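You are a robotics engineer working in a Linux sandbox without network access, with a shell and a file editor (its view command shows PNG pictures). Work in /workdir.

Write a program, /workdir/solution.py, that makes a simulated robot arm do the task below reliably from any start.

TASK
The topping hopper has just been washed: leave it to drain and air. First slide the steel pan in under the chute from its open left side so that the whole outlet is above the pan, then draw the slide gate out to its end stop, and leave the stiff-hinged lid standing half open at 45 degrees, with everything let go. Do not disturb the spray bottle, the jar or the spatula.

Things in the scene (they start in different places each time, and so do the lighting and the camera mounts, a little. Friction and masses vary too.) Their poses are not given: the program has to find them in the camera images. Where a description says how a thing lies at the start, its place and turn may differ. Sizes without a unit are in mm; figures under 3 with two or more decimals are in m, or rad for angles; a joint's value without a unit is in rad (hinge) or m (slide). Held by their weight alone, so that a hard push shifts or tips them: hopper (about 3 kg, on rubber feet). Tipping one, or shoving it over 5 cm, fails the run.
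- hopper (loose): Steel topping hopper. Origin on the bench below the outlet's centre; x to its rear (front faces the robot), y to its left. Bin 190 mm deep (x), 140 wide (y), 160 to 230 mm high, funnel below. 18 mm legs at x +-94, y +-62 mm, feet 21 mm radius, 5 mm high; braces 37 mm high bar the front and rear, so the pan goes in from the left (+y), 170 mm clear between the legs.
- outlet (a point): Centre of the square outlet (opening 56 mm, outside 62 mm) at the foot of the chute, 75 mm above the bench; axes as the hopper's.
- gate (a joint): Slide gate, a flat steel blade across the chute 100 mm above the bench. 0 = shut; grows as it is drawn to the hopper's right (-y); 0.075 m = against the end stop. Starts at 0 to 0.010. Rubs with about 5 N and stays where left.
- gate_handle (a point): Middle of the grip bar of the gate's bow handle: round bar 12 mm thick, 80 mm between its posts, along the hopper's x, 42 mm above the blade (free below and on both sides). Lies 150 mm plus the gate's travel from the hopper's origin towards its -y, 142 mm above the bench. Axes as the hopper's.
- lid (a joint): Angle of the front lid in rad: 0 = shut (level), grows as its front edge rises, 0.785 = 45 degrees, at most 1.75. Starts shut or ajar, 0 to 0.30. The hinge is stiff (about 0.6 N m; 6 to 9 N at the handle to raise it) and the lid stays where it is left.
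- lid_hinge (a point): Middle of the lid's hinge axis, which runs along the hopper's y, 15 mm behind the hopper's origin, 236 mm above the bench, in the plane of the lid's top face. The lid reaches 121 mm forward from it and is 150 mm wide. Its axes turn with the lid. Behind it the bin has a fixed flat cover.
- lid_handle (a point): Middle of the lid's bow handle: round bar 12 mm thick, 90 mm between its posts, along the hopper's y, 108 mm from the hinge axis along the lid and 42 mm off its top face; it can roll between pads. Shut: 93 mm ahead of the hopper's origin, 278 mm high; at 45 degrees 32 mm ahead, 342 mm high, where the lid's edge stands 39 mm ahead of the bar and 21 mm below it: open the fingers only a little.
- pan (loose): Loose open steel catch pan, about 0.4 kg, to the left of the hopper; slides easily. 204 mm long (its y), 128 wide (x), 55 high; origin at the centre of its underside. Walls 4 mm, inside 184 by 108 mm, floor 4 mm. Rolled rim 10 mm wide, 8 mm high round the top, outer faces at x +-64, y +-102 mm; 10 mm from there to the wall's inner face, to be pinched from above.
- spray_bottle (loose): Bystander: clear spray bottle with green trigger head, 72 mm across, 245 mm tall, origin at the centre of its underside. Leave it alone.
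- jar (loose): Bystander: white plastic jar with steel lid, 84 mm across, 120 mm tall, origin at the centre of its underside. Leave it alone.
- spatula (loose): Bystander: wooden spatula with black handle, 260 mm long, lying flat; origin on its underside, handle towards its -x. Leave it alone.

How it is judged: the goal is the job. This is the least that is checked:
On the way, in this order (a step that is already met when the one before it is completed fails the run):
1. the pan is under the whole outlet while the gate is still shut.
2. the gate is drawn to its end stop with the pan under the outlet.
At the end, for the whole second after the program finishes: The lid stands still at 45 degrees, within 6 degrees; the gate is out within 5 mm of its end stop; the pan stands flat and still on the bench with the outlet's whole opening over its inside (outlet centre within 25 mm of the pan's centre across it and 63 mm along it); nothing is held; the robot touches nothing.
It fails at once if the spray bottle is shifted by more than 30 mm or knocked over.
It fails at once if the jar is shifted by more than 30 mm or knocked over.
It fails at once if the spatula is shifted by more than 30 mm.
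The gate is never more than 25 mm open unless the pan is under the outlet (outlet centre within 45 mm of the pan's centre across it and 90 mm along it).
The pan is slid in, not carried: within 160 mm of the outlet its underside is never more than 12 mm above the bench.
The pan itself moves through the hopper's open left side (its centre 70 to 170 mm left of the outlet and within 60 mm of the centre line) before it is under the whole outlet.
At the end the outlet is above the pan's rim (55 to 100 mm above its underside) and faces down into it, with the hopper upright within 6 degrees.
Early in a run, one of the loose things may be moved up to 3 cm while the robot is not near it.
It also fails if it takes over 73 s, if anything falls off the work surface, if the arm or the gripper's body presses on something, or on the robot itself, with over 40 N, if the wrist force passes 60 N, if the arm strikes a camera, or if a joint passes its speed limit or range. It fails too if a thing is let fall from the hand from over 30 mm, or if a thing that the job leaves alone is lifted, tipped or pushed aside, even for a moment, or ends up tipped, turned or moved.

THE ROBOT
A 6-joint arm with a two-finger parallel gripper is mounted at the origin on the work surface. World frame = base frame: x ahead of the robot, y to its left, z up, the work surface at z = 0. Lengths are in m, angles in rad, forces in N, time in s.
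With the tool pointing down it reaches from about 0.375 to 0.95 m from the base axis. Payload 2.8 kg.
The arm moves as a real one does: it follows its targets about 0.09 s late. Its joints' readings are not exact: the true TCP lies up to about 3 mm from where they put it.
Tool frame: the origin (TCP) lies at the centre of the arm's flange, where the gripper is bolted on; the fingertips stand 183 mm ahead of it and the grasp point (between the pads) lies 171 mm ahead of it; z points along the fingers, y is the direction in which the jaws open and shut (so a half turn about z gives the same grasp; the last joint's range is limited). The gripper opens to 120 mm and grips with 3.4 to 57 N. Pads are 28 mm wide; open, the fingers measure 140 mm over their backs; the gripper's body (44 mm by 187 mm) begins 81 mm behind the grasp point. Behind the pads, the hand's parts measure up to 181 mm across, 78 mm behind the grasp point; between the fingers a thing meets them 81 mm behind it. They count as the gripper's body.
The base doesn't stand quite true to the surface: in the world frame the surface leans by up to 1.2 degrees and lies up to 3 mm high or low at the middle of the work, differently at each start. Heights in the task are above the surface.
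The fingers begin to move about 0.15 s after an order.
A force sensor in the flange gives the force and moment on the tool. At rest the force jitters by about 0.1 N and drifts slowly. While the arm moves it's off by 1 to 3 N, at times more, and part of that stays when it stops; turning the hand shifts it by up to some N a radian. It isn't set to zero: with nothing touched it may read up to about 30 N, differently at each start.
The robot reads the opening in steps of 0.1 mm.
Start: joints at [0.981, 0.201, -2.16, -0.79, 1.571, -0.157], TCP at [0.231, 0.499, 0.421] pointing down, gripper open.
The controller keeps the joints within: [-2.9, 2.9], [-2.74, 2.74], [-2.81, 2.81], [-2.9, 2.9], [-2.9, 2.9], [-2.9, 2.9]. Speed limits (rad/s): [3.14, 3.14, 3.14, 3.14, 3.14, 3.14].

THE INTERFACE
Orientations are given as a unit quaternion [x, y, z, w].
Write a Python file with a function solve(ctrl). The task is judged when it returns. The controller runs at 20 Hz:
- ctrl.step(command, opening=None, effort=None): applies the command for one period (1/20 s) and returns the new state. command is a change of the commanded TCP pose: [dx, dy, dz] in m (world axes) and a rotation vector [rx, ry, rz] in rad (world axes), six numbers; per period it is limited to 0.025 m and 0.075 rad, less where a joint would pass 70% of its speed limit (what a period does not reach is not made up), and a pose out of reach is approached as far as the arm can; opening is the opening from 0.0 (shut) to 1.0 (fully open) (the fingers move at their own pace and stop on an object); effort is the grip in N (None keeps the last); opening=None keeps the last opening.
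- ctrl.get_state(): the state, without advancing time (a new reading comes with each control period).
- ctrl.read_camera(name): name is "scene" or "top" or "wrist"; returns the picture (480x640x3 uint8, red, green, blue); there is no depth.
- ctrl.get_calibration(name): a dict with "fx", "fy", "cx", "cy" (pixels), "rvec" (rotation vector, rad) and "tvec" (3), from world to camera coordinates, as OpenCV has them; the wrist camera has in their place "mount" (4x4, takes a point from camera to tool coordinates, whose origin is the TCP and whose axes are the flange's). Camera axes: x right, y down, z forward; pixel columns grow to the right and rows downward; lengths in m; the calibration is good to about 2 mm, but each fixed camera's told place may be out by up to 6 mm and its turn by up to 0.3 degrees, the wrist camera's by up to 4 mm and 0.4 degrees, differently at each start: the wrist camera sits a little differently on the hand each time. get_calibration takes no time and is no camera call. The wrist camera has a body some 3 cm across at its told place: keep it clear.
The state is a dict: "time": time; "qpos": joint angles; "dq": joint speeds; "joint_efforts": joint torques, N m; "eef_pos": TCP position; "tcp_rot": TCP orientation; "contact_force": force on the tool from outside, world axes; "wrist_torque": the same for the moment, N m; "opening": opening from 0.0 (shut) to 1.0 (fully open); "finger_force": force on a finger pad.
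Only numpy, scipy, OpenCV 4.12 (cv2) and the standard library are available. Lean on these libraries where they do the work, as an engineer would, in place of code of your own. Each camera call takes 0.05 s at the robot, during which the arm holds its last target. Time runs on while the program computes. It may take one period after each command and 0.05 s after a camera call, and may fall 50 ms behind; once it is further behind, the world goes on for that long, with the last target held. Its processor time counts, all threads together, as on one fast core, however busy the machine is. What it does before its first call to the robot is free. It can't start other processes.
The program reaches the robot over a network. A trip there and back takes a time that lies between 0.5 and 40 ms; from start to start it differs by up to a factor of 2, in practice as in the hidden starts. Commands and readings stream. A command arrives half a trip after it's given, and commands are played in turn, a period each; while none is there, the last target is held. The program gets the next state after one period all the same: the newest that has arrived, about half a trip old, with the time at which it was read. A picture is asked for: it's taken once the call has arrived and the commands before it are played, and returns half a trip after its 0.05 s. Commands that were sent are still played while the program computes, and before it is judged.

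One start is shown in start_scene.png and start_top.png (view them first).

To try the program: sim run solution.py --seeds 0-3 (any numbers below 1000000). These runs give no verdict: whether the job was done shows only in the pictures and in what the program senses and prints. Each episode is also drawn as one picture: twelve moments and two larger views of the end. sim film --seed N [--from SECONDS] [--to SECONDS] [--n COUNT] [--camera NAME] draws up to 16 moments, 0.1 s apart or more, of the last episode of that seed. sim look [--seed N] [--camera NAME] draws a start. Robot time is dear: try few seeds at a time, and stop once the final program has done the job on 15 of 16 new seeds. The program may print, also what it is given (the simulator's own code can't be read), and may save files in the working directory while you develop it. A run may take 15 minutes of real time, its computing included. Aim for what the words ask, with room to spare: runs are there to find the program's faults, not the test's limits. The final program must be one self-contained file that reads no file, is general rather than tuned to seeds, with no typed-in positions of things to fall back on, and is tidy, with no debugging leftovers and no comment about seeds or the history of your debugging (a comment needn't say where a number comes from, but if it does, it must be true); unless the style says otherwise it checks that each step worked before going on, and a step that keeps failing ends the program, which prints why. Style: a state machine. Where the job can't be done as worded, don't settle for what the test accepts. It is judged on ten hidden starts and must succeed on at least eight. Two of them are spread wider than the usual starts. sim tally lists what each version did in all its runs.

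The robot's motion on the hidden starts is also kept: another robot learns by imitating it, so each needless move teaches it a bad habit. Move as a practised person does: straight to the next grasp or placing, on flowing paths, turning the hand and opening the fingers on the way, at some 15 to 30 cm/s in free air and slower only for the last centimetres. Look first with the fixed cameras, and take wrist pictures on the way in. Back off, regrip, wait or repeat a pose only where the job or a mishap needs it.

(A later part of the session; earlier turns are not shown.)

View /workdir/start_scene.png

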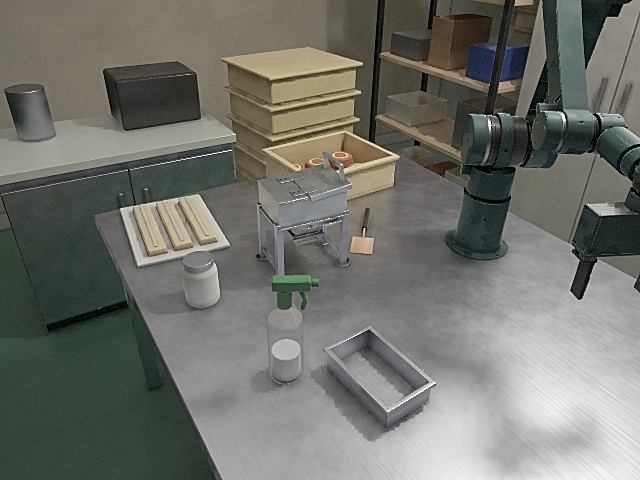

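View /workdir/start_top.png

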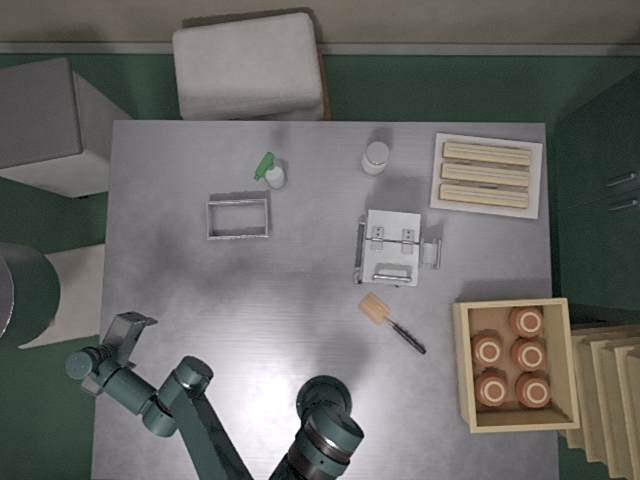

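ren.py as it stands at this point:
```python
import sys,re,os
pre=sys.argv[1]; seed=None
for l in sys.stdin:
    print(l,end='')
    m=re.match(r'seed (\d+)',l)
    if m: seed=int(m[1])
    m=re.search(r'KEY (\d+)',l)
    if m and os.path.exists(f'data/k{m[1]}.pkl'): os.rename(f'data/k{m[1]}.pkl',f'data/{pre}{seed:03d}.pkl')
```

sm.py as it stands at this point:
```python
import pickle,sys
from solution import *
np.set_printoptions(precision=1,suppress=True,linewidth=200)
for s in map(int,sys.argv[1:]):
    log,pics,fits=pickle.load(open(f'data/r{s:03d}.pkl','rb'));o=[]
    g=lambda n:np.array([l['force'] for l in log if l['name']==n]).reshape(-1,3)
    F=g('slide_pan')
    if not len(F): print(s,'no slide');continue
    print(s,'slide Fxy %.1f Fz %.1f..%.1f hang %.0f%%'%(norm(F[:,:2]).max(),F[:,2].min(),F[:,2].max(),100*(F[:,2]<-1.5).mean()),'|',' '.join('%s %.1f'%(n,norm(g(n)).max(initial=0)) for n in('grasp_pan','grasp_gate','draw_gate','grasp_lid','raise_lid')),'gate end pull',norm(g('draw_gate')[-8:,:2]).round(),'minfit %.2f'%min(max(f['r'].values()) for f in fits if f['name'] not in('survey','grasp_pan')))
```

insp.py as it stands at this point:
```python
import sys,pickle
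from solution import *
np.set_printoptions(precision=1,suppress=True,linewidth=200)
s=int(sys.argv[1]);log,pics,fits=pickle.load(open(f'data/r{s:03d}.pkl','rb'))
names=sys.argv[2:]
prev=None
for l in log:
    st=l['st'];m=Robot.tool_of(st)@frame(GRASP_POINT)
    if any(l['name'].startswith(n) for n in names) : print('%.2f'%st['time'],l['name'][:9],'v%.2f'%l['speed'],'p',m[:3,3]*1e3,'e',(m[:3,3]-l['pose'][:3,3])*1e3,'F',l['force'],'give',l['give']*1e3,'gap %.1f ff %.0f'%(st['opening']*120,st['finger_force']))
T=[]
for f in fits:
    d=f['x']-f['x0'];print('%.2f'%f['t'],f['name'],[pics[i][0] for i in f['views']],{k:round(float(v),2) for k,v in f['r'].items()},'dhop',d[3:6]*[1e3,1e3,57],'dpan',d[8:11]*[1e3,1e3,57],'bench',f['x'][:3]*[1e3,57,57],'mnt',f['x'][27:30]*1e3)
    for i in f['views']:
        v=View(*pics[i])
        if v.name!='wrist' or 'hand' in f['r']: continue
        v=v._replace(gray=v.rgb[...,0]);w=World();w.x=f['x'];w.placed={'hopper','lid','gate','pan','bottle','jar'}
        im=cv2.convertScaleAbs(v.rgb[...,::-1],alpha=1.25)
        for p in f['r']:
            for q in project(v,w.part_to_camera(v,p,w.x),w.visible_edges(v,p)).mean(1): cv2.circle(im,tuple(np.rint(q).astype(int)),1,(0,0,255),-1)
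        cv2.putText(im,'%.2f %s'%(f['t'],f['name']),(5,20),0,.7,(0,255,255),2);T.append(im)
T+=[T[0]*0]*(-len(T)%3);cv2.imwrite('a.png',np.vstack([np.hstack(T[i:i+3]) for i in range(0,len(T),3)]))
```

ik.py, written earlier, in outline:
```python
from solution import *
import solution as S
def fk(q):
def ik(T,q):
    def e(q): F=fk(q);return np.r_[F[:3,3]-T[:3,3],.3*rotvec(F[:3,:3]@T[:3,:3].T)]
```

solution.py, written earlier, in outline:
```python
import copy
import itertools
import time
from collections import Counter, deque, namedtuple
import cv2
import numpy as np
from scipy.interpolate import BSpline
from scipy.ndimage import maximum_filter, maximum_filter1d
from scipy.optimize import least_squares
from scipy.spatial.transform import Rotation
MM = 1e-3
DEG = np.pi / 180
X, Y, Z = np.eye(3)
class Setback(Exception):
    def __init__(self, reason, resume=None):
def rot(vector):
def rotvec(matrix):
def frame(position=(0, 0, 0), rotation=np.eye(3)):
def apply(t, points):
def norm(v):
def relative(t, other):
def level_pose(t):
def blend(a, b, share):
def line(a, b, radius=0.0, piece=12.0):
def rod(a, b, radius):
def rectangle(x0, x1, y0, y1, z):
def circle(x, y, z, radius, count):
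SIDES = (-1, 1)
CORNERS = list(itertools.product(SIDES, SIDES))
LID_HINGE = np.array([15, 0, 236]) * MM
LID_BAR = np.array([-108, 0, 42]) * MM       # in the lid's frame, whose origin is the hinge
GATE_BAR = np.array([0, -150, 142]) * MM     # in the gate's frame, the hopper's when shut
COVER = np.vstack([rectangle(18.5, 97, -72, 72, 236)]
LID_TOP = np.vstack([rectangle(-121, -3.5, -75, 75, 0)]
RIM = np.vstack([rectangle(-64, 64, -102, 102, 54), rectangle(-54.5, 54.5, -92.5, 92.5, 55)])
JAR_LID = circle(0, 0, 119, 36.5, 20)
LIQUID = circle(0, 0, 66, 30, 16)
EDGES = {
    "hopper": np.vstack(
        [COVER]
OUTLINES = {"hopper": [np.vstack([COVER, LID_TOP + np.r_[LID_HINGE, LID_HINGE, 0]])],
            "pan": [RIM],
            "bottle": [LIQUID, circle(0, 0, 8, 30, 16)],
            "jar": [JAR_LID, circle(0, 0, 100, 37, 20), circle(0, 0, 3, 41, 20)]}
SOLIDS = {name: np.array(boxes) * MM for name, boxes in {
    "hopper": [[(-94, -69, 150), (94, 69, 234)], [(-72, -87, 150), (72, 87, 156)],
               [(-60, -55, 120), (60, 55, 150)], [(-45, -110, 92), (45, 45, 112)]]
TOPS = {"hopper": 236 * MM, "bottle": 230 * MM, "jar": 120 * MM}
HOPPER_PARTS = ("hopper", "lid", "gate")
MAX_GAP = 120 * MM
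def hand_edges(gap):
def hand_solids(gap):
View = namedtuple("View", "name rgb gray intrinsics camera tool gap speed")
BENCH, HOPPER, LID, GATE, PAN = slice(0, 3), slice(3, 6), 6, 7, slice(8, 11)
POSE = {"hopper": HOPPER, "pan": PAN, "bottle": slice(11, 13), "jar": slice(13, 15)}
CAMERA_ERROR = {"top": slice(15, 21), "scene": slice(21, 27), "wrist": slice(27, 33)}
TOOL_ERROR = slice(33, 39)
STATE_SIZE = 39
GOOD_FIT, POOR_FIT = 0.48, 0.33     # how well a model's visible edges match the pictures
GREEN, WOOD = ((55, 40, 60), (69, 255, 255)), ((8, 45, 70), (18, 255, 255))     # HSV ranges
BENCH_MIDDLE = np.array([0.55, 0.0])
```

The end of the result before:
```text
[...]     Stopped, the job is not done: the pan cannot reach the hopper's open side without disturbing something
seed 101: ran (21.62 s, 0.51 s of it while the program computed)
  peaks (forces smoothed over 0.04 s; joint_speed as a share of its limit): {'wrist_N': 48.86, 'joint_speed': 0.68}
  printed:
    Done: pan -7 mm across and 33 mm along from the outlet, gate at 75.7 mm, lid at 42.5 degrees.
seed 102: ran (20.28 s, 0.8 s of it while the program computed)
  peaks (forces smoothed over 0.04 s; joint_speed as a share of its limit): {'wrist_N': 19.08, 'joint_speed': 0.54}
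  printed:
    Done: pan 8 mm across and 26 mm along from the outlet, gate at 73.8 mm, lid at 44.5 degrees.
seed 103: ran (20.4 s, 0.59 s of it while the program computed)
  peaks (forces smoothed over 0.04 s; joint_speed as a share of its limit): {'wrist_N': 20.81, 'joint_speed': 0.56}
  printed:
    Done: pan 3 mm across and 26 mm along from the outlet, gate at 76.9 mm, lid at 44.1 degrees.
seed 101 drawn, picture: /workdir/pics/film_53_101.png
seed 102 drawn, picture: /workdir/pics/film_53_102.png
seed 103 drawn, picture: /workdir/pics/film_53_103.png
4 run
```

```bash
cd /workdir && sim look --seed 100 --camera top; sim run dev.py --seeds 100-101 2>&1 | python3 ren.py r; OPENBLAS_NUM_THREADS=1 python3 sm.py 101
```

View /workdir/pics/film_53_101.png

```text
picture: /workdir/pics/look_10.png
seed 100: ran (2.07 s, 0.6 s of it while the program computed)
  peaks (forces smoothed over 0.04 s; joint_speed as a share of its limit): {'wrist_N': 1.07, 'joint_speed': 0.01}
  printed:
       0.00 survey     hop [0. 0.] 0.0 z0.0 lid 8.6 gate 5.0 pan [0. 0. 0.] by [0. 0. 0. 0.] gap 120.0
    0.2 s, survey: the pan cannot reach the hopper's open side without disturbing something
    Stopped, the job is not done: the pan cannot reach the hopper's open side without disturbing something
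    KEY 13442017
seed 101: ran (22.13 s, 0.97 s of it while the program computed)
  peaks (forces smoothed over 0.04 s; joint_speed as a share of its limit): {'wrist_N': 50.71, 'joint_speed': 0.68}
  printed:
       0.00 survey     hop [0. 0.] 0.0 z0.0 lid 8.6 gate 5.0 pan [0. 0. 0.] by [0. 0. 0. 0.] gap 120.0
       0.68 grasp_pan  hop [499.9 -82.2] 22.9 z-1.8 lid 17.1 gate 5.1 pan [188.8 467.4 -28.9] by [ 343.3  176.   273.6 -123. ] gap 120.0
       4.05 slide_pan  hop [ 474.  -103.5] 23.0 z0.7 lid 17.7 gate 5.1 pan [217.  472.3 -28.3] by [ 371.1  181.5  301.2 -117.1] gap 9.8
       8.07 grasp_gate hop [ 474.  -103.5] 23.0 z0.7 lid 17.7 gate 5.1 pan [ 0.8 26.9 -2.4] by [ 371.1  181.5  301.2 -117.1] gap 9.8
      13.43 draw_gate  hop [ 476.6 -104.3] 23.0 z-0.8 lid 16.4 gate 1.2 pan [-2.4 31.3 -1.9] by [ 369.2  183.   299.5 -115.5] gap 11.4
      14.82 grasp_lid  hop [ 476.6 -104.3] 23.0 z-0.8 lid 16.4 gate 73.4 pan [-2.4 31.3 -1.9] by [ 369.2  183.   299.5 -115.5] gap 11.4
      18.61 raise_lid  hop [ 475.8 -103.2] 24.2 z-2.1 lid 17.6 gate 75.3 pan [-1.4 30.  -3.1] by [ 373.3  173.9  297.3 -123. ] gap 11.3
      19.76 check_lid  hop [ 475.8 -103.2] 24.2 z-2.1 lid 44.4 gate 75.3 pan [-1.4 30.  -3.1] by [ 373.3  173.9  297.3 -123. ] gap 11.3
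    Done: pan -7 mm across and 35 mm along from the outlet, gate at 75.7 mm, lid at 43.1 degrees.
    KEY 13057907
seed 101 drawn, picture: /workdir/pics/film_55_101.png
2 run
101 slide Fxy 4.3 Fz -2.9..13.0 hang 17% | grasp_pan 5.4 grasp_gate 7.5 draw_gate 15.7 grasp_lid 29.6 raise_lid 11.7 gate end pull [6. 6. 6. 6. 6. 6. 8. 9.] minfit 0.36
```

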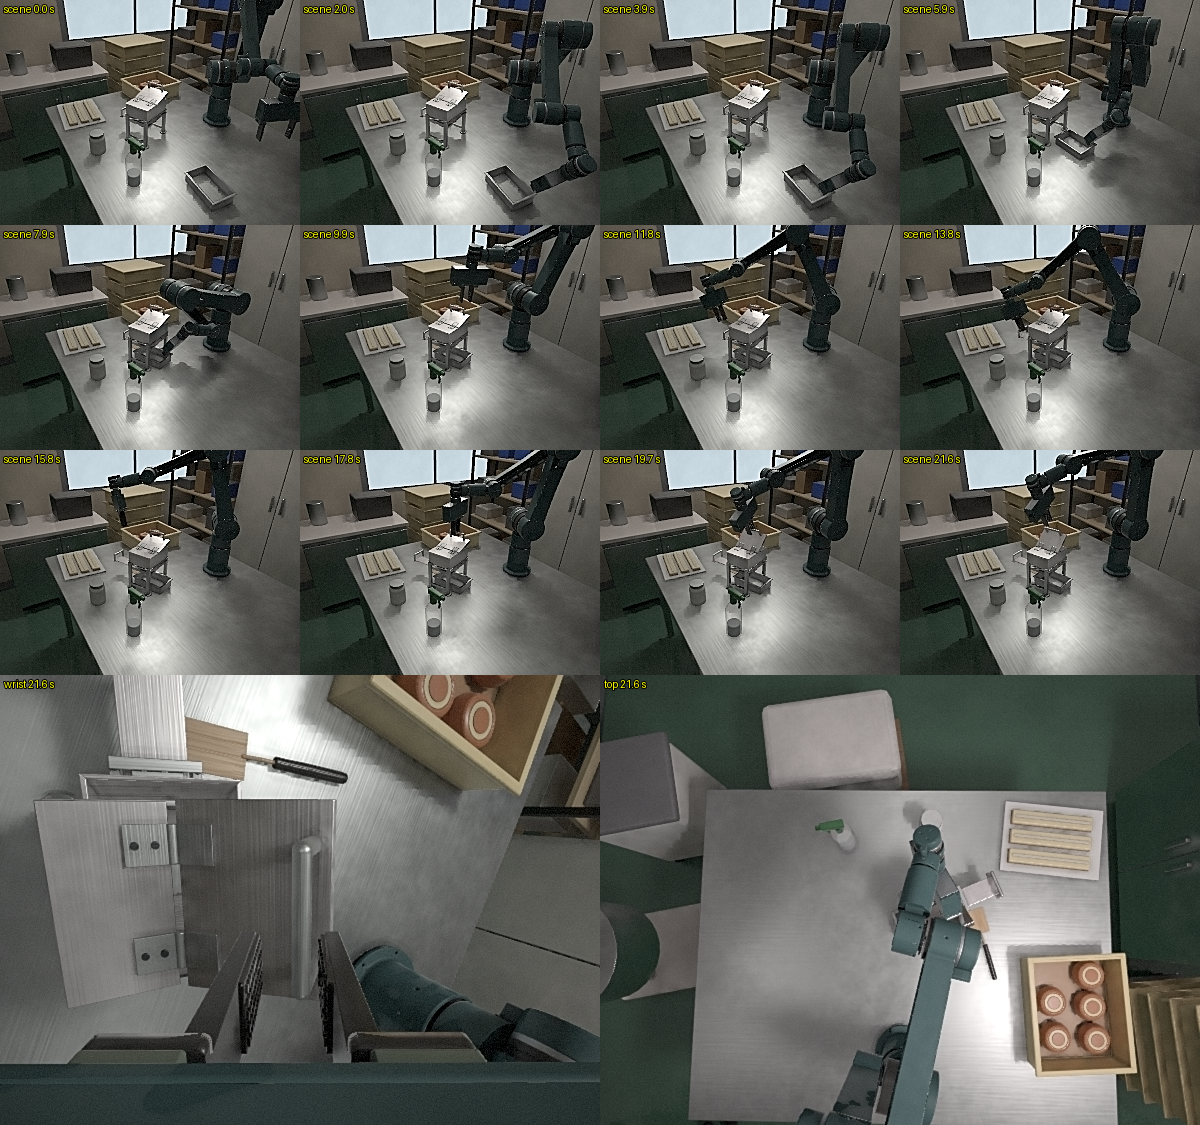

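```bash
cd /workdir && export OPENBLAS_NUM_THREADS=1; python3 insp.py 101 draw grasp_lid raise | cut -c1-165 | grep -v survey| awk '/dhop/ || ($1>14.6 && $1<15.5) || $1>17.9'; python3 - <<'E'
import pickle
from solution import *
np.set_printoptions(precision=1,suppress=True,linewidth=200)
log,pics,fits=pickle.load(open('data/r100.pkl','rb'));w=World();w.x=fits[-1]['x'];print([f['r'] for f in fits])
print(w.x[3:6]*[1e3,1e3,57.3],w.pose_by_hopper(w.x[PAN])*[1e3,1e3,57.3],w.bystanders()*1e3)
XS=pickle.load(open('XS.pkl','rb'));XS[100]=w.x;pickle.dump(XS,open('XS.pkl','wb'))
things=np.vstack([w.bystanders(),w.pan_discs()])
for a in (0,6,10,14,18,22):
    print(a,'%.1f'%(plan_way(w.with_hopper_moved(hopper_turn(a*DEG))).least_room*1e3),clearance(hopper_turn(a*DEG),HOPPER_BALLS,things)*1e3,clearance(leg_push(a*DEG),HAND_BALLS,things)*1e3,clearance(leg_push(0,.05),HAND_BALLS,things)*1e3)
log,pics,fits=pickle.load(open('data/r101.pkl','rb'));print(np.min([l['st']['qpos'] for l in log],0)*100,np.max([l['st']['qpos'] for l in log],0)*100)
E
```

View /workdir/pics/look_10.png

```text
14.62 draw_gate v0.02 p [ 568.2 -303.8  142. ] e [ 7.9 11.  -6.9] F [-3.3  5.4  1.6] give [-3.  -1.2  3.9] gap 11.4 ff 25
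14.68 draw_gate v0.02 p [ 568.5 -304.6  142.1] e [ 7.9 11.1 -7. ] F [-3.1  5.3  2.2] give [-3.  -1.2  4. ] gap 11.4 ff 25
14.72 draw_gate v0.02 p [ 568.8 -305.1  142. ] e [ 7.7 11.4 -7.1] F [-3.9  5.   1.7] give [-3.  -1.2  4. ] gap 11.4 ff 25
14.78 draw_gate v0.02 p [ 568.9 -305.2  141.9] e [ 7.5 12.1 -7.2] F [-5.1  6.3  2.2] give [-3.  -1.2  4.1] gap 11.4 ff 25
14.82 draw_gate v0.00 p [ 569.  -305.5  141.6] e [ 7.3 12.7 -7.6] F [-5.6  7.3  3.3] give [-3.1 -1.2  4.2] gap 11.4 ff 25
14.88 grasp_lid v0.00 p [ 569.4 -306.2  140.7] e [ 0.6 -1.  -1.2] F [-6.2  8.5  3. ] give [-3.1 -1.2  4.2] gap 11.4 ff 25
14.93 grasp_lid v0.00 p [ 572.3 -306.9  138.7] e [ 3.4 -1.7 -3.2] F [-9.7  6.2  9.4] give [-3.1 -1.2  4.2] gap 11.4 ff 25
14.97 grasp_lid v0.00 p [ 574.2 -305.5  138.7] e [ 5.4 -0.3 -3.2] F [-3.2 -8.5 10.6] give [-3.1 -1.2  4.2] gap 11.4 ff 25
15.03 grasp_lid v0.00 p [ 575.6 -303.1  138.1] e [ 6.8  2.2 -3.8] F [-6.5 -5.3 14.8] give [-3.1 -1.2  4.2] gap 16.1 ff 0
15.07 grasp_lid v0.00 p [ 574.  -300.8  135.4] e [ 5.2  4.4 -6.5] F [1.  0.1 1.5] give [-3.1 -1.2  4.2] gap 22.5 ff 0
15.12 grasp_lid v0.03 p [ 574.7 -301.8  135.7] e [ 5.9  3.4 -6.2] F [-0.8  1.3 -0.7] give [0. 0. 0.] gap 24.8 ff 0
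15.18 grasp_lid v0.07 p [ 575.4 -302.7  137.1] e [ 6.2  3.3 -6.4] F [ 0.8 -0.7  0.7] give [0. 0. 0.] gap 25.6 ff 0
15.22 grasp_lid v0.10 p [ 576.1 -302.4  137.6] e [ 6.3  5.1 -9. ] F [-1.4 -0.6  1. ] give [0. 0. 0.] gap 25.8 ff 0
15.28 grasp_lid v0.14 p [ 575.9 -302.6  139. ] e [  5.2   7.1 -12.2] F [ 0.   0.2 -1.2] give [0. 0. 0.] gap 25.9 ff 0
15.32 grasp_lid v0.17 p [ 577.1 -304.   142.4] e [  5.3   8.7 -15.1] F [-1.5  0.9 -0.8] give [0. 0. 0.] gap 25.9 ff 0
15.38 grasp_lid v0.21 p [ 579.  -305.6  148.4] e [  6.   10.7 -17. ] F [-0.6 -0.1 -1.5] give [0. 0. 0.] gap 25.9 ff 0
15.43 grasp_lid v0.24 p [ 581.1 -308.9  156.8] e [  7.1  11.3 -18.3] F [-0.   0.6 -0.1] give [0. 0. 0.] gap 25.9 ff 0
15.47 grasp_lid v0.28 p [ 582.4 -313.   166.7] e [  7.9  10.9 -20. ] F [1.  0.3 0. ] give [0. 0. 0.] gap 25.9 ff 0
17.91 grasp_lid v0.07 p [ 411.2 -126.6  331.2] e [9.6 3.5 4.2] F [-0.7  0.3 -0. ] give [0. 0. 0.] gap 34.0 ff 0
17.96 grasp_lid v0.06 p [ 410.8 -126.9  326.6] e [9.3 3.3 2.9] F [-0.2 -0.   0.2] give [0. 0. 0.] gap 34.0 ff 0
18.01 grasp_lid v0.06 p [ 410.4 -127.1  322.4] e [9.  3.2 1.7] F [-0.2  0.  -1. ] give [0. 0. 0.] gap 34.0 ff 0
18.06 grasp_lid v0.05 p [ 410.2 -127.4  318.6] e [8.8 3.  0.8] F [ 0.9 -0.7  0.1] give [0. 0. 0.] gap 34.0 ff 0
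18.11 grasp_lid v0.05 p [ 410.1 -127.7  315.3] e [8.7 2.7 0.2] F [-0.6 -0.5 -0.3] give [0. 0. 0.] gap 34.0 ff 0
18.16 grasp_lid v0.05 p [ 409.9 -128.   312.3] e [ 8.6  2.6 -0.3] F [ 0.1 -0.6  0.2] give [0. 0. 0.] gap 34.0 ff 0
18.21 grasp_lid v0.05 p [ 409.8 -128.2  309.6] e [ 8.6  2.4 -0.6] F [-0.6  0.9  0.2] give [0. 0. 0.] gap 34.0 ff 0
18.26 grasp_lid v0.04 p [ 409.7 -128.4  306.9] e [ 8.6  2.3 -0.8] F [-0.2  0.6 -0.6] give [0. 0. 0.] gap 34.0 ff 0
18.31 grasp_lid v0.00 p [ 409.5 -128.5  304.3] e [ 8.4  2.3 -1.4] F [-0.3  0.6  0.7] give [0. 0. 0.] gap 34.0 ff 0
18.36 grasp_lid v0.00 p [ 409.1 -128.4  302. ] e [ 8.   2.4 -3.4] F [ 0.4 -0.1  0.3] give [0. 0. 0.] gap 34.0 ff 0
18.41 grasp_lid v0.00 p [ 408.9 -128.3  301.2] e [ 7.8  2.4 -4.2] F [-0.2 -0.5 -0.2] give [0. 0. 0.] gap 34.0 ff 0
18.46 grasp_lid v0.00 p [ 409.4 -128.4  301.7] e [ 8.3  2.3 -3.8] F [-0.6 -0.2 -0.1] give [0. 0. 0.] gap 34.0 ff 0
18.51 grasp_lid v0.00 p [ 409.6 -128.5  302. ] e [ 8.4  2.2 -3.5] F [-0.3 -0.2  0.1] give [0. 0. 0.] gap 29.4 ff 0
18.56 grasp_lid v0.00 p [ 406.8 -131.6  301.6] e [ 5.7 -0.8 -3.9] F [-0.  -0.3 -0.3] give [0. 0. 0.] gap 18.6 ff 11
18.61 grasp_lid v0.00 p [ 408.9 -130.9  302. ] e [ 7.8 -0.1 -3.5] F [-25.3  -2.7  15.2] give [0. 0. 0.] gap 11.3 ff 35
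18.66 raise_lid v0.03 p [ 409.5 -129.2  301.9] e [ 8.4  1.6 -3.5] F [ 4.8 -7.2 -4.4] give [ 0.1  0.1 -0.1] gap 11.3 ff 35
18.71 raise_lid v0.07 p [ 409.4 -129.3  301.9] e [ 7.7  1.2 -4.1] F [ 6.8 -3.7 -5.8] give [ 0.5  0.2 -0.4] gap 11.3 ff 35
18.76 raise_lid v0.08 p [ 409.1 -129.2  301.6] e [ 6.2  0.6 -5.4] F [-3.1  1.3  3.7] give [ 0.3  0.1 -0.3] gap 11.3 ff 35
18.81 raise_lid v0.10 p [ 409.1 -129.2  301.7] e [ 5.2  0.2 -7. ] F [-0.4 -1.3  2.7] give [ 0.2  0.1 -0.2] gap 11.3 ff 35
18.86 raise_lid v0.12 p [ 409.1 -129.1  301.9] e [ 3.8 -0.4 -8.7] F [-0.2 -2.5 -1.4] give [ 0.2  0.1 -0.2] gap 11.3 ff 35
18.91 raise_lid v0.15 p [ 410.2 -128.7  303.4] e [ 3.  -0.8 -9.4] F [ 0.9 -6.2 -7.6] give [ 0.4  0.2 -0.3] gap 11.3 ff 35
18.96 raise_lid v0.15 p [ 411.9 -128.   305.7] e [ 2.3 -1.2 -9.6] F [-0.7 -5.8 -6.2] give [ 0.4  0.2 -0.3] gap 11.3 ff 35
19.01 raise_lid v0.15 p [ 413.8 -127.3  308.1] e [ 1.9 -1.6 -9.7] F [-3.4 -4.1 -3.4] give [ 0.4  0.2 -0.3] gap 11.3 ff 35
19.06 raise_lid v0.15 p [ 416.2 -126.4  310.8] e [ 1.8 -1.9 -9.5] F [-7.5 -3.5 -0.4] give [ 0.1  0.1 -0.1] gap 11.3 ff 35
19.11 raise_lid v0.15 p [ 418.8 -125.2  313.5] e [ 2.2 -1.7 -9.4] F [-10.3  -2.4   1.9] give [-0.2 -0.1  0.3] gap 11.3 ff 35
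19.16 raise_lid v0.15 p [ 421.4 -124.   316.2] e [ 2.5 -1.6 -9.4] F [-10.8  -3.6   2.3] give [-0.5 -0.2  0.6] gap 11.3 ff 35
19.21 raise_lid v0.15 p [ 423.6 -123.   318.7] e [ 2.5 -1.7 -9.3] F [-9.4 -3.6  3.2] give [-0.7 -0.3  0.9] gap 11.3 ff 35
19.26 raise_lid v0.15 p [ 425.9 -122.   321.2] e [ 2.3 -1.8 -9.3] F [-10.1  -2.9   3.2] give [-1.  -0.5  1.3] gap 11.3 ff 35
19.31 raise_lid v0.15 p [ 428.4 -120.9  323.6] e [ 2.3 -1.9 -9.2] F [-10.9  -2.4   3.4] give [-1.2 -0.6  1.6] gap 11.3 ff 35
19.36 raise_lid v0.14 p [ 431.  -119.7  326. ] e [ 2.4 -1.8 -9.1] F [-10.2  -3.    3.4] give [-1.4 -0.7  2. ] gap 11.3 ff 35
19.41 raise_lid v0.12 p [ 433.7 -118.5  328.2] e [ 2.7 -1.7 -9. ] F [-9.5 -2.8  2.5] give [-1.7 -0.8  2.4] gap 11.3 ff 35
19.46 raise_lid v0.10 p [ 436.4 -117.3  330.1] e [ 3.3 -1.5 -8.8] F [-8.9 -3.3  2.9] give [-1.9 -0.9  2.8] gap 11.3 ff 35
19.51 raise_lid v0.07 p [ 438.6 -116.3  331.7] e [ 3.9 -1.2 -8.6] F [-8.9 -2.8  4.4] give [-2.1 -1.   3.2] gap 11.3 ff 35
19.56 raise_lid v0.06 p [ 440.4 -115.4  333. ] e [ 4.4 -1.  -8.6] F [-8.5 -2.9  2.9] give [-2.3 -1.1  3.6] gap 11.3 ff 35
19.61 raise_lid v0.04 p [ 441.8 -114.8  333.9] e [ 4.8 -0.7 -8.6] F [-7.2 -1.9  1.8] give [-2.4 -1.1  3.8] gap 11.3 ff 35
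19.66 raise_lid v0.04 p [ 442.9 -114.2  334.6] e [ 5.1 -0.5 -8.7] F [-6.2 -2.1 -0.3] give [-2.4 -1.1  3.9] gap 11.3 ff 35
19.71 raise_lid v0.04 p [ 443.6 -113.9  335.1] e [ 5.3 -0.5 -8.6] F [-5.6 -2.4 -1.7] give [-2.4 -1.1  3.9] gap 11.3 ff 35
19.76 raise_lid v0.00 p [ 444.3 -113.6  335.5] e [ 5.2 -0.5 -8.5] F [-4.1 -2.4 -2.4] give [-2.4 -1.1  3.9] gap 11.3 ff 35
1.69 grasp_pan ['wrist'] {'pan': 0.57} dhop [-0.1 -0.8  0. ] dpan [ 0.4 -5.7  0.7] bench [-1.8  1.  -0.6] mnt [-0.2 -1.6  0.6]
1.79 grasp_pan ['wrist'] {'pan': 0.57} dhop [-0.3 -0.2 -0. ] dpan [ 2.4 -1.3  0.7] bench [-1.9  1.  -0.6] mnt [-0.2 -1.7  0.6]
1.84 grasp_pan ['wrist'] {'pan': 0.44} dhop [-0.1 -0.  -0. ] dpan [ 4.  -8.  -2.3] bench [-2.1  1.  -0.6] mnt [-0.2 -1.7  0.6]
2.16 grasp_pan ['wrist'] {'pan': 0.63} dhop [0.2 0.2 0. ] dpan [-2.4 -2.6  0.3] bench [-1.8  1.  -0.6] mnt [-0.1 -1.7  0.6]
2.21 grasp_pan ['wrist'] {'pan': 0.45} dhop [0. 0. 0.] dpan [ 0.3 -9.5  0.1] bench [-1.9  1.  -0.6] mnt [-0.2 -1.6  0.6]
3.64 grasp_pan ['top', 'scene'] {'hopper': 0.62, 'lid': 0.7, 'gate': 0.62} dhop [-23.5 -15.9  -0. ] dpan [0. 0. 0.] bench [-1.4  1.1 -0.6] mnt [-0.2 -1.7  0.6]
3.64 grasp_pan ['top', 'scene'] {'hopper': 0.62, 'lid': 0.71, 'gate': 0.62} dhop [ 3.  -0.9 -2.9] dpan [0. 0. 0.] bench [-1.5  1.1 -0.6] mnt [-0.2 -1.7  0.6]
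3.64 grasp_pan ['top', 'scene'] {'bottle': 0.66} dhop [ 0.1 -0.   0. ] dpan [0. 0. 0.] bench [-1.5  1.1 -0.6] mnt [-0.2 -1.7  0.6]
3.64 grasp_pan ['top', 'scene'] {'bottle': 0.39} dhop [-0.  -0.2  0. ] dpan [0. 0. 0.] bench [-1.4  1.1 -0.6] mnt [-0.2 -1.7  0.6]
3.64 grasp_pan ['top', 'scene'] {'jar': 0.58} dhop [ 0.1 -0.   0. ] dpan [0. 0. 0.] bench [-1.6  1.1 -0.6] mnt [-0.2 -1.7  0.6]
3.64 grasp_pan ['top', 'scene'] {'jar': 0.56} dhop [-1.7 -3.2 -0.1] dpan [ 0.  0. -0.] bench [-1.4  1.1 -0.6] mnt [-0.1 -1.7  0.6]
3.64 grasp_pan ['top', 'scene', 'wrist'] {'pan': 0.57} dhop [-2.6 -4.7  0.1] dpan [ 0.1  2.3 -0.2] bench [ 1.1  1.1 -0.6] mnt [-0.3 -1.7  0.6]
8.94 grasp_gate ['wrist'] {'pan': 0.5, 'hopper': 0.42} dhop [ 2.1 -0.5  0. ] dpan [-2.1  1.9  0.5] bench [ 1.6  1.1 -0.6] mnt [-0.3 -1.7  0.6]
11.71 grasp_gate ['wrist'] {'hopper': 0.5, 'lid': 0.57, 'gate': 0.59} dhop [ 0.2  0.1 -0.1] dpan [ 0. -0. -0.] bench [ 0.6  1.1 -0.6] mnt [-0.2 -1.7  0.6]
11.81 grasp_gate ['wrist'] {'hopper': 0.38, 'lid': 0.32, 'gate': 0.29} dhop [-4.7 12.7 -2.6] dpan [-0. -0.  0.] bench [ 1.1  1.1 -0.6] mnt [-0.3 -1.7  0.6]
12.22 grasp_gate ['wrist'] {'hopper': 0.52, 'lid': 0.46, 'gate': 0.47} dhop [ 0.3 -0.4  0.1] dpan [0. 0. 0.] bench [-0.5  1.1 -0.6] mnt [-0.2 -1.7  0.6]
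12.32 grasp_gate ['wrist'] {'hopper': 0.51, 'lid': 0.49, 'gate': 0.4} dhop [ 7.  -3.7 -1.9] dpan [-0.   0.1  0. ] bench [-0.5  1.1 -0.6] mnt [-0.3 -1.7  0.6]
12.47 grasp_gate ['wrist'] {'hopper': 0.27, 'lid': 0.2, 'gate': 0.36} dhop [-7.3 -2.1 -0.6] dpan [ 0. -0. -0.] bench [ 1.   1.1 -0.6] mnt [-0.2 -1.7  0.6]
15.64 grasp_lid ['wrist'] {'hopper': 0.57, 'lid': 0.0, 'gate': 0.52} dhop [0.1 0.3 1. ] dpan [-0.  0.  0.] bench [-0.6  1.1 -0.6] mnt [-0.3 -1.6  0.6]
16.90 grasp_lid ['wrist'] {'hopper': 0.52, 'lid': 0.49, 'gate': 0.55} dhop [-0.7  0.5  0.4] dpan [ 0. -0.  0.] bench [-0.9  1.1 -0.6] mnt [-0.3 -1.7  0.6]
17.41 grasp_lid ['wrist'] {'hopper': 0.48, 'lid': 0.51, 'gate': 0.0} dhop [-0.1  0.2 -0.2] dpan [0. 0. 0.] bench [-1.7  1.1 -0.6] mnt [-0.3 -1.7  0.6]
20.77 check_lid ['scene'] {'hopper': 0.66, 'lid': 0.65, 'gate': 0.67} dhop [ 6.7 -1.8 -0.4] dpan [-0.2  0.2 -0. ] bench [-1.7  1.1 -0.6] mnt [-0.3 -1.6  0.6]
[{'hopper': np.float64(0.5772194129520604), 'lid': np.float64(0.6201080762623317), 'gate': np.float64(0.54548691415113)}, {'pan': np.float64(0.6245384800155711)}, {'bottle': np.float64(0.5286948376820221)}, {'jar': np.float64(0.620177494694287)}, {'hand': np.float64(0.8068650235007724)}]
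[ 611.3 -184.4  -29.3] [-283.   342.3   45.5] [[-15.  352.8  36.    0.  175. ]
 [-15.  352.8  62.  180.  245. ]
 [ 59.2 175.2  42.    0.  120. ]]
0 -9.6 [244.3 219.9  55.4 185.3 285.2] [102.   76.7  46.1  73.5 149.8] [ 93.4  63.3  87.3  95.6 138.7]
6 -1.4 [252.8 228.6  55.5 200.3 298.9] [126.2 100.8  59.8  78.5 158. ] [ 93.4  63.3  87.3  95.6 138.7]
10 3.6 [253.1 229.4  56.6 211.9 309.6] [142.5 116.9  68.1  84.1 165.6] [ 93.4  63.3  87.3  95.6 138.7]
14 6.8 [253.9 230.7  58.5 224.6 321.4] [158.7 133.1  76.9  91.6 174.7] [ 93.4  63.3  87.3  95.6 138.7]
18 7.2 [255.3 232.7  61.1 238.1 334.2] [174.8 149.1  86.3 100.7 185.3] [ 93.4  63.3  87.3  95.6 138.7]
22 7.3 [257.3 235.2  64.3 252.3 347.7] [190.7 163.3  95.9 111.4 197. ] [ 93.4  63.3  87.3  95.6 138.7]
[ -72.1  -40.2 -281.1 -261.9   99.7 -205. ] [  98.1  130.1 -137.8   19.2  180.9   98. ]
```

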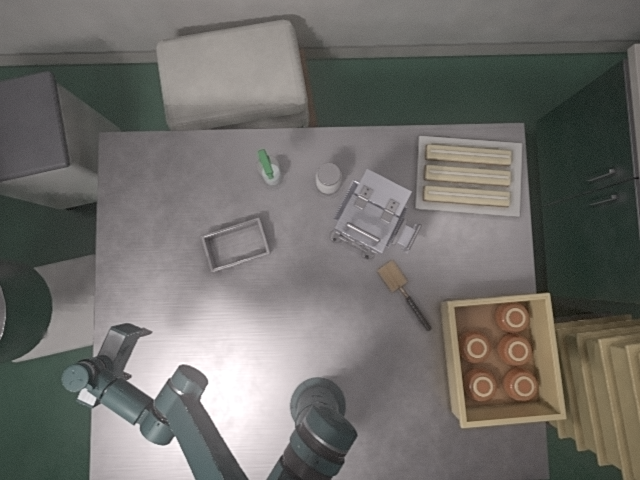

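```bash
cd /workdir && export OPENBLAS_NUM_THREADS=1; cat > nb.py <<'E'
import pickle
from solution import *
from ik import fk,ik
np.set_printoptions(precision=2,suppress=True,linewidth=200)
log,pics,fits=pickle.load(open('data/r101.pkl','rb'))
for n in dict.fromkeys(l['name'] for l in log):
    L=[l for l in log if l['name']==n];Q=np.array([l['st']['qpos'] for l in L]);print(n,'q3 %.2f q4 %.2f dq %.2f rmin %.3f'%(Q[:,2].min(),Q[:,3].min(),max(np.abs(l['st']['dq']).max() for l in L),min(norm(l['st']['eef_pos'][:2]) for l in L)))
def lane(H,g):
    q=np.array([0.981,0.201,-2.16,-0.79,1.571,-0.157]);Q=[];r=[]
    for y in np.linspace(.3,.022,10):
        T=H@frame((0,y,0))@g@frame(-GRASP_POINT);q,e=ik(T,q);Q.append(q);r.append(norm(T[:2,3]))
    Q=np.array(Q);return 'r %.3f q3 %.2f q4 %.2f'%(min(r),Q[:,2].min(),Q[:,3].min())
for x,y,a in ((.58,0,25),(.55,-.05,10),(.52,-.2,0),(.508,-.06,19.5),(.5,-.08,23),(.474,-.103,23),(.45,-.05,30),(.47,0,0),(.47,-.1,-30),(.44,0,0)):
    H=frame((x,y,0),rot(a*DEG*Z));o=[]
    for ang in (0,17):
      for f in (-15,0):
        q,e=ik(H@frame(LID_HINGE,rot(ang*DEG*Y))@frame(LID_BAR,pointing_down(-90*DEG,forwards=f*DEG))@frame(-GRASP_POINT),np.array([-.3,0,-2.3,-.8,1.57,1.]));o.append(q[2])
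    print(x,y,a,'lean %.0f'%(lean_for(H)/DEG),'near',lane(H,pan_grasp(lean_for(H))),'| far',lane(H,frame((.118,0,0))@pan_grasp(0)),'| lid q3',np.array(o))
# pivot of the hopper for a leg dragged in a given direction (four equally loaded Coulomb feet)
from scipy.optimize import minimize_scalar
feet=np.array([(94*i,62*j) for i,j in CORNERS],float)
for c in ((-96,71),(-85,71)):
  for d in (245,235,225,215,205,195,180):
    v=np.array([np.cos(d*DEG),np.sin(d*DEG)]);vel=lambda w:v+w*np.c_[-(feet-c)[:,1],(feet-c)[:,0]]
    w=minimize_scalar(lambda w:norm(vel(w)).sum(),bounds=(-.01,.02),method='bounded',options=dict(xatol=1e-8)).x;u=vel(w);F=(u/np.maximum(norm(u),.05)[:,None]).sum(0)/4
    print(c,d,'pivot',(c+np.array([-v[1],v[0]])/w).round(),'force dir %.0f mag %.2f'%(np.arctan2(F[1],F[0])/DEG%360,norm(F)))
E
python3 nb.py
```

```text
grasp_pan q3 -2.17 q4 -0.79 dq 0.97 rmin 0.548
slide_pan q3 -2.67 q4 -2.61 dq 0.87 rmin 0.352
grasp_gate q3 -2.81 q4 -2.62 dq 2.13 rmin 0.345
draw_gate q3 -1.80 q4 -0.37 dq 0.29 rmin 0.650
grasp_lid q3 -2.37 q4 -0.60 dq 1.38 rmin 0.430
raise_lid q3 -2.37 q4 -0.60 dq 0.84 rmin 0.431
check_lid q3 -1.91 q4 0.01 dq 0.51 rmin 0.528
0.58 0 25 lean 4 near r 0.457 q3 -2.44 q4 -2.10 | far r 0.585 q3 -2.11 q4 -1.59 | lid q3 [-2.44 -2.26 -2.15 -1.95]
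0.55 -0.05 10 lean 4 near r 0.464 q3 -2.43 q4 -1.92 | far r 0.593 q3 -2.08 q4 -1.43 | lid q3 [-2.54 -2.34 -2.23 -2.01]
0.52 -0.2 0 lean 1 near r 0.460 q3 -2.44 q4 -1.94 | far r 0.579 q3 -2.12 q4 -1.55 | lid q3 [-2.51 -2.32 -2.21 -2.  ]
0.508 -0.06 19.5 lean 0 near r 0.400 q3 -2.59 q4 -2.23 | far r 0.518 q3 -2.29 q4 -1.76 | lid q3 [-2.59 -2.42 -2.31 -2.12]
0.5 -0.08 23 lean 0 near r 0.370 q3 -2.66 q4 -2.44 | far r 0.488 q3 -2.37 q4 -1.92 | lid q3 [-2.57 -2.42 -2.31 -2.14]
0.474 -0.103 23 lean 0 near r 0.337 q3 -2.74 q4 -2.63 | far r 0.455 q3 -2.46 q4 -2.05 | lid q3 [-2.6  -2.46 -2.35 -2.19]
0.45 -0.05 30 lean 0 near r 0.306 q3 -2.81 q4 -2.84 | far r 0.424 q3 -2.54 q4 -2.17 | lid q3 [-2.65 -2.52 -2.42 -2.27]
0.47 0 0 lean 0 near r 0.445 q3 -2.49 q4 -1.49 | far r 0.556 q3 -2.18 q4 -1.26 | lid q3 [-2.74 -2.53 -2.41 -2.19]
0.47 -0.1 -30 lean 15 near r 0.481 q3 -2.39 q4 -1.42 | far r 0.607 q3 -2.01 q4 -0.92 | lid q3 [-2.7  -2.5  -2.38 -2.16]
0.44 0 0 lean 0 near r 0.417 q3 -2.56 q4 -1.56 | far r 0.527 q3 -2.26 q4 -1.32 | lid q3 [-2.8  -2.58 -2.46 -2.25]
(-96, 71) 245 pivot [112. -26.] force dir 263 mag 0.65
(-96, 71) 235 pivot [ 94. -62.] force dir 230 mag 0.60
(-96, 71) 225 pivot [ 69. -94.] force dir 199 mag 0.70
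(-96, 71) 215 pivot [  41. -124.] force dir 191 mag 0.75
(-96, 71) 205 pivot [   8. -152.] force dir 182 mag 0.80
(-96, 71) 195 pivot [ -29. -178.] force dir 173 mag 0.86
(-96, 71) 180 pivot [ -96. -239.] force dir 160 mag 0.94
(-85, 71) 245 pivot [118. -24.] force dir 263 mag 0.68
(-85, 71) 235 pivot [ 98. -57.] force dir 245 mag 0.61
(-85, 71) 225 pivot [ 75. -89.] force dir 201 mag 0.70
(-85, 71) 215 pivot [  48. -119.] force dir 193 mag 0.75
(-85, 71) 205 pivot [  16. -146.] force dir 184 mag 0.79
(-85, 71) 195 pivot [ -21. -170.] force dir 175 mag 0.84
(-85, 71) 180 pivot [ -85. -213.] force dir 161 mag 0.92
```

```bash
cd /workdir && export OPENBLAS_NUM_THREADS=1; cat > hk.py <<'E'
import pickle
from solution import *
np.set_printoptions(precision=0,suppress=True,linewidth=200)
XS=pickle.load(open('XS.pkl','rb'))
def load(s):
    w=World();w.x=XS[s].copy()
    try:
        v=View(*[p for p in pickle.load(open(f'data/r{s:03d}.pkl','rb'))[1] if p[0]=='top'][0])
        w.find_spatula(v._replace(gray=cv2.log(cv2.GaussianBlur(np.float32(cv2.cvtColor(v.rgb,cv2.COLOR_RGB2GRAY)),(0,0),.6)+20)))
    except FileNotFoundError: pass
    return w
if __name__=='__main__':
  for s in (100,1,10,11,24,28):
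    w=load(s);th=w.bystanders();print(s,'spatula',th[3:4,:2]*1e3)
    for P in ((114,-29),(94,-62),(75,-89),(48,-119),(16,-146)):
        p=np.r_[P,0]*MM;o=[]
        for sh in (14,22,30,38):
            T=frame(p,rot(sh/norm(np.array(P))*Z))@frame(-p);c=clearance(T,HOPPER_BALLS,th)*1e3
            o.append('%5.1f (by %3.0f sp %3.0f)'%(plan_way(w.with_hopper_moved(T)).least_room*1e3,c[:3].min(),c[3:].min(initial=999)))
        print('   ',P,*o)
E
python3 hk.py
```

```bash
cd /workdir && export OPENBLAS_NUM_THREADS=1; cat > nb2.py <<'E'
from solution import *
from ik import fk,ik
def run(H,side):
    ln=lean_for(H) if side<0 else 0;g=frame((.059*(side+1),0,0))@pan_grasp(ln)
    q=np.array([0.981,0.201,-2.16,-0.79,1.571,-0.157]);Q=[];gap=1
    for y in np.linspace(.3,.022,8): q,e=ik(H@frame((0,y,0))@g@frame(-GRASP_POINT),q);Q.append(q)
    p0=H@frame((0,.022,0))@g;v=over_hopper(ln);v[0][0,3]+=.06*(side+1);v[1][0,3]+=.02*(side+1)
    P=Path.through([p0]+[drawn_back(p0,d) for d in(.03,.08)]+[H@u for u in v]+[drawn_back(H@GATE_GRASP,d) for d in(.13,.07,.03,0)])
    for t in np.linspace(0,P.length*.6,22):
        q,e=ik(P.at(t)@frame(-GRASP_POINT),q);Q.append(q)
        r=np.eye(3);R=[]
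        for a,s,u in zip((Z,Y,Y,Y),(1,1,-1,1),q): r=r@rot(a*s*u);R.append(r)
        el=.3299*Z+R[0]@Y*.0862+R[1]@Z*.4193;j4=el+R[2]@Z*.369;j5=j4+R[3]@Z*.2
        pts=apply(np.linalg.inv(H),np.vstack([np.linspace(el,j4,6),np.linspace(j4,j5,6)]))
        gap=min(gap,box_distance(pts-(0,0,.16),np.array([.115,.085,.16])).min())
    Q=np.array(Q);return 'q3 %.2f q4 %.2f link axis to hopper %.0f'%(Q[:,2].min(),Q[:,3].min(),gap*1e3)
for x,y,a in ((.58,0,25),(.52,-.2,0),(.53,-.06,19.5),(.508,-.06,19.5),(.48,-.06,19.5),(.5,-.08,23),(.474,-.103,23),(.45,-.05,30),(.49,0,10),(.47,-.15,5),(.47,0,0),(.44,0,0),(.44,-.1,-10)):
    H=frame((x,y,0),rot(a*DEG*Z));f=H@frame(PAN_REST*Y)@pan_grasp(0)@frame(-GRASP_POINT)
    print(x,y,a,'r %.3f'%norm(f[:2,3]),'near',run(H,-1),'| far',run(H,1))
E
python3 nb2.py
```

```text
100 spatula [[-127. -170.]]
    (114, -29)  -0.4 (by  56 sp  16)   4.3 (by  57 sp   6)   6.9 (by  59 sp  -1)   7.2 (by  61 sp  -6)
    (94, -62)   0.9 (by  53 sp  16)   6.0 (by  53 sp   5)   7.2 (by  55 sp  -5)   7.3 (by  57 sp -12)
    (75, -89)   1.0 (by  50 sp  17)   6.2 (by  49 sp   6)   7.2 (by  50 sp  -4)   7.3 (by  53 sp -14)
    (48, -119)   0.5 (by  47 sp  21)   5.7 (by  45 sp  11)   7.1 (by  45 sp   2)   7.4 (by  46 sp  -8)
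    (16, -146)  -0.5 (by  45 sp  25)   4.2 (by  41 sp  18)   6.9 (by  39 sp  10)   7.3 (by  39 sp   3)
1 spatula [[-225. -352.]]
    (114, -29)   2.9 (by  61 sp 192)   7.1 (by  62 sp 201)   7.3 (by  64 sp 204)   7.3 (by  62 sp 197)
    (94, -62)   3.8 (by  58 sp 190)   7.1 (by  58 sp 198)   7.3 (by  60 sp 201)   7.3 (by  62 sp 193)
    (75, -89)   3.9 (by  55 sp 188)   7.2 (by  54 sp 194)   7.3 (by  55 sp 201)   7.3 (by  57 sp 193)
    (48, -119)   3.2 (by  52 sp 186)   7.0 (by  49 sp 190)   7.3 (by  49 sp 194)   7.3 (by  50 sp 198)
    (16, -146)   2.3 (by  49 sp 184)   6.7 (by  45 sp 187)   7.2 (by  43 sp 190)   7.3 (by  43 sp 193)
10 spatula [[-188. -170.]]
    (114, -29)   6.1 (by 106 sp  54)   7.3 (by 107 sp  49)   7.3 (by 109 sp  47)   7.3 (by 111 sp  47)
    (94, -62)   6.8 (by 103 sp  52)   7.3 (by 103 sp  45)   7.3 (by 104 sp  40)   7.3 (by 106 sp  38)
    (75, -89)   6.8 (by 101 sp  51)   7.3 (by  99 sp  43)   7.3 (by  99 sp  37)   7.3 (by 100 sp  32)
    (48, -119)   6.3 (by  98 sp  52)   7.2 (by  94 sp  44)   7.3 (by  93 sp  36)   7.3 (by  93 sp  29)
    (16, -146)   5.4 (by  95 sp  54)   7.1 (by  90 sp  47)   7.3 (by  87 sp  39)   7.3 (by  86 sp  32)
11 spatula []
    (114, -29) -18.7 (by  58 sp 999) -12.4 (by  56 sp 999)  -6.4 (by  56 sp 999)  -1.3 (by  56 sp 999)
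    (94, -62) -17.5 (by  53 sp 999) -10.6 (by  50 sp 999)  -4.3 (by  48 sp 999)   1.2 (by  47 sp 999)
    (75, -89) -17.7 (by  50 sp 999) -10.6 (by  45 sp 999)  -4.1 (by  42 sp 999)   1.6 (by  40 sp 999)
    (48, -119) -18.6 (by  47 sp 999) -11.7 (by  40 sp 999)  -5.6 (by  35 sp 999)   0.4 (by  31 sp 999)
    (16, -146) -19.9 (by  45 sp 999) -14.1 (by  36 sp 999)  -8.2 (by  29 sp 999)  -2.6 (by  24 sp 999)
24 spatula [[-120. -208.]]
    (114, -29)   5.4 (by  27 sp  50)   7.1 (by  30 sp  38)   7.3 (by  34 sp  27)   7.2 (by  38 sp  19)
    (94, -62)   6.3 (by  25 sp  50)   7.3 (by  29 sp  38)   7.3 (by  34 sp  26)   7.3 (by  39 sp  16)
    (75, -89)   6.5 (by  24 sp  52)   7.3 (by  27 sp  41)   7.3 (by  32 sp  29)   7.3 (by  39 sp  18)
    (48, -119)   6.5 (by  22 sp  56)   7.3 (by  24 sp  47)   7.3 (by  29 sp  37)   7.3 (by  35 sp  28)
    (16, -146)   6.3 (by  19 sp  61)   7.3 (by  21 sp  54)   7.3 (by  24 sp  47)   7.3 (by  30 sp  40)
28 spatula [[ -56. -469.]]
    (114, -29)   1.5 (by  48 sp 183)   5.9 (by  38 sp 179)   7.1 (by  28 sp 177)   7.3 (by  18 sp 178)
    (94, -62)   2.5 (by  46 sp 184)   6.7 (by  43 sp 180)   7.3 (by  34 sp 178)   7.3 (by  25 sp 178)
    (75, -89)   2.5 (by  43 sp 185)   6.8 (by  43 sp 182)   7.3 (by  41 sp 180)   7.3 (by  34 sp 179)
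    (48, -119)   2.0 (by  40 sp 188)   6.5 (by  38 sp 185)   7.3 (by  38 sp 183)   7.3 (by  40 sp 182)
    (16, -146)   1.0 (by  38 sp 191)   5.4 (by  34 sp 190)   7.1 (by  32 sp 188)   7.3 (by  32 sp 188)
```

```text
0.58 0 25 r 0.473 near q3 -2.53 q4 -2.10 link axis to hopper 116 | far q3 -2.14 q4 -1.59 link axis to hopper 116
0.52 -0.2 0 r 0.462 near q3 -2.50 q4 -1.94 link axis to hopper 116 | far q3 -2.16 q4 -1.55 link axis to hopper 116
0.53 -0.06 19.5 r 0.425 near q3 -2.61 q4 -2.14 link axis to hopper 116 | far q3 -2.28 q4 -1.71 link axis to hopper 116
0.508 -0.06 19.5 r 0.404 near q3 -2.66 q4 -2.23 link axis to hopper 116 | far q3 -2.34 q4 -1.76 link axis to hopper 116
0.48 -0.06 19.5 r 0.376 near q3 -2.74 q4 -2.36 link axis to hopper 116 | far q3 -2.41 q4 -1.84 link axis to hopper 116
0.5 -0.08 23 r 0.383 near q3 -2.74 q4 -2.44 link axis to hopper 116 | far q3 -2.42 q4 -1.92 link axis to hopper 116
0.474 -0.103 23 r 0.354 near q3 -2.83 q4 -2.63 link axis to hopper 116 | far q3 -2.51 q4 -2.05 link axis to hopper 116
0.45 -0.05 30 r 0.321 near q3 -2.93 q4 -2.84 link axis to hopper 93 | far q3 -2.60 q4 -2.17 link axis to hopper 116
0.49 0 10 r 0.432 near q3 -2.53 q4 -1.75 link axis to hopper 113 | far q3 -2.22 q4 -1.43 link axis to hopper 107
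0.47 -0.15 5 r 0.397 near q3 -2.67 q4 -2.18 link axis to hopper 116 | far q3 -2.34 q4 -1.72 link axis to hopper 116
0.47 0 0 r 0.445 near q3 -2.49 q4 -1.49 link axis to hopper 97 | far q3 -2.18 q4 -1.26 link axis to hopper 77
0.44 0 0 r 0.417 near q3 -2.56 q4 -1.56 link axis to hopper 96 | far q3 -2.26 q4 -1.32 link axis to hopper 75
0.44 -0.1 -10 r 0.419 near q3 -2.56 q4 -1.62 link axis to hopper 100 | far q3 -2.25 q4 -1.35 link axis to hopper 84
```

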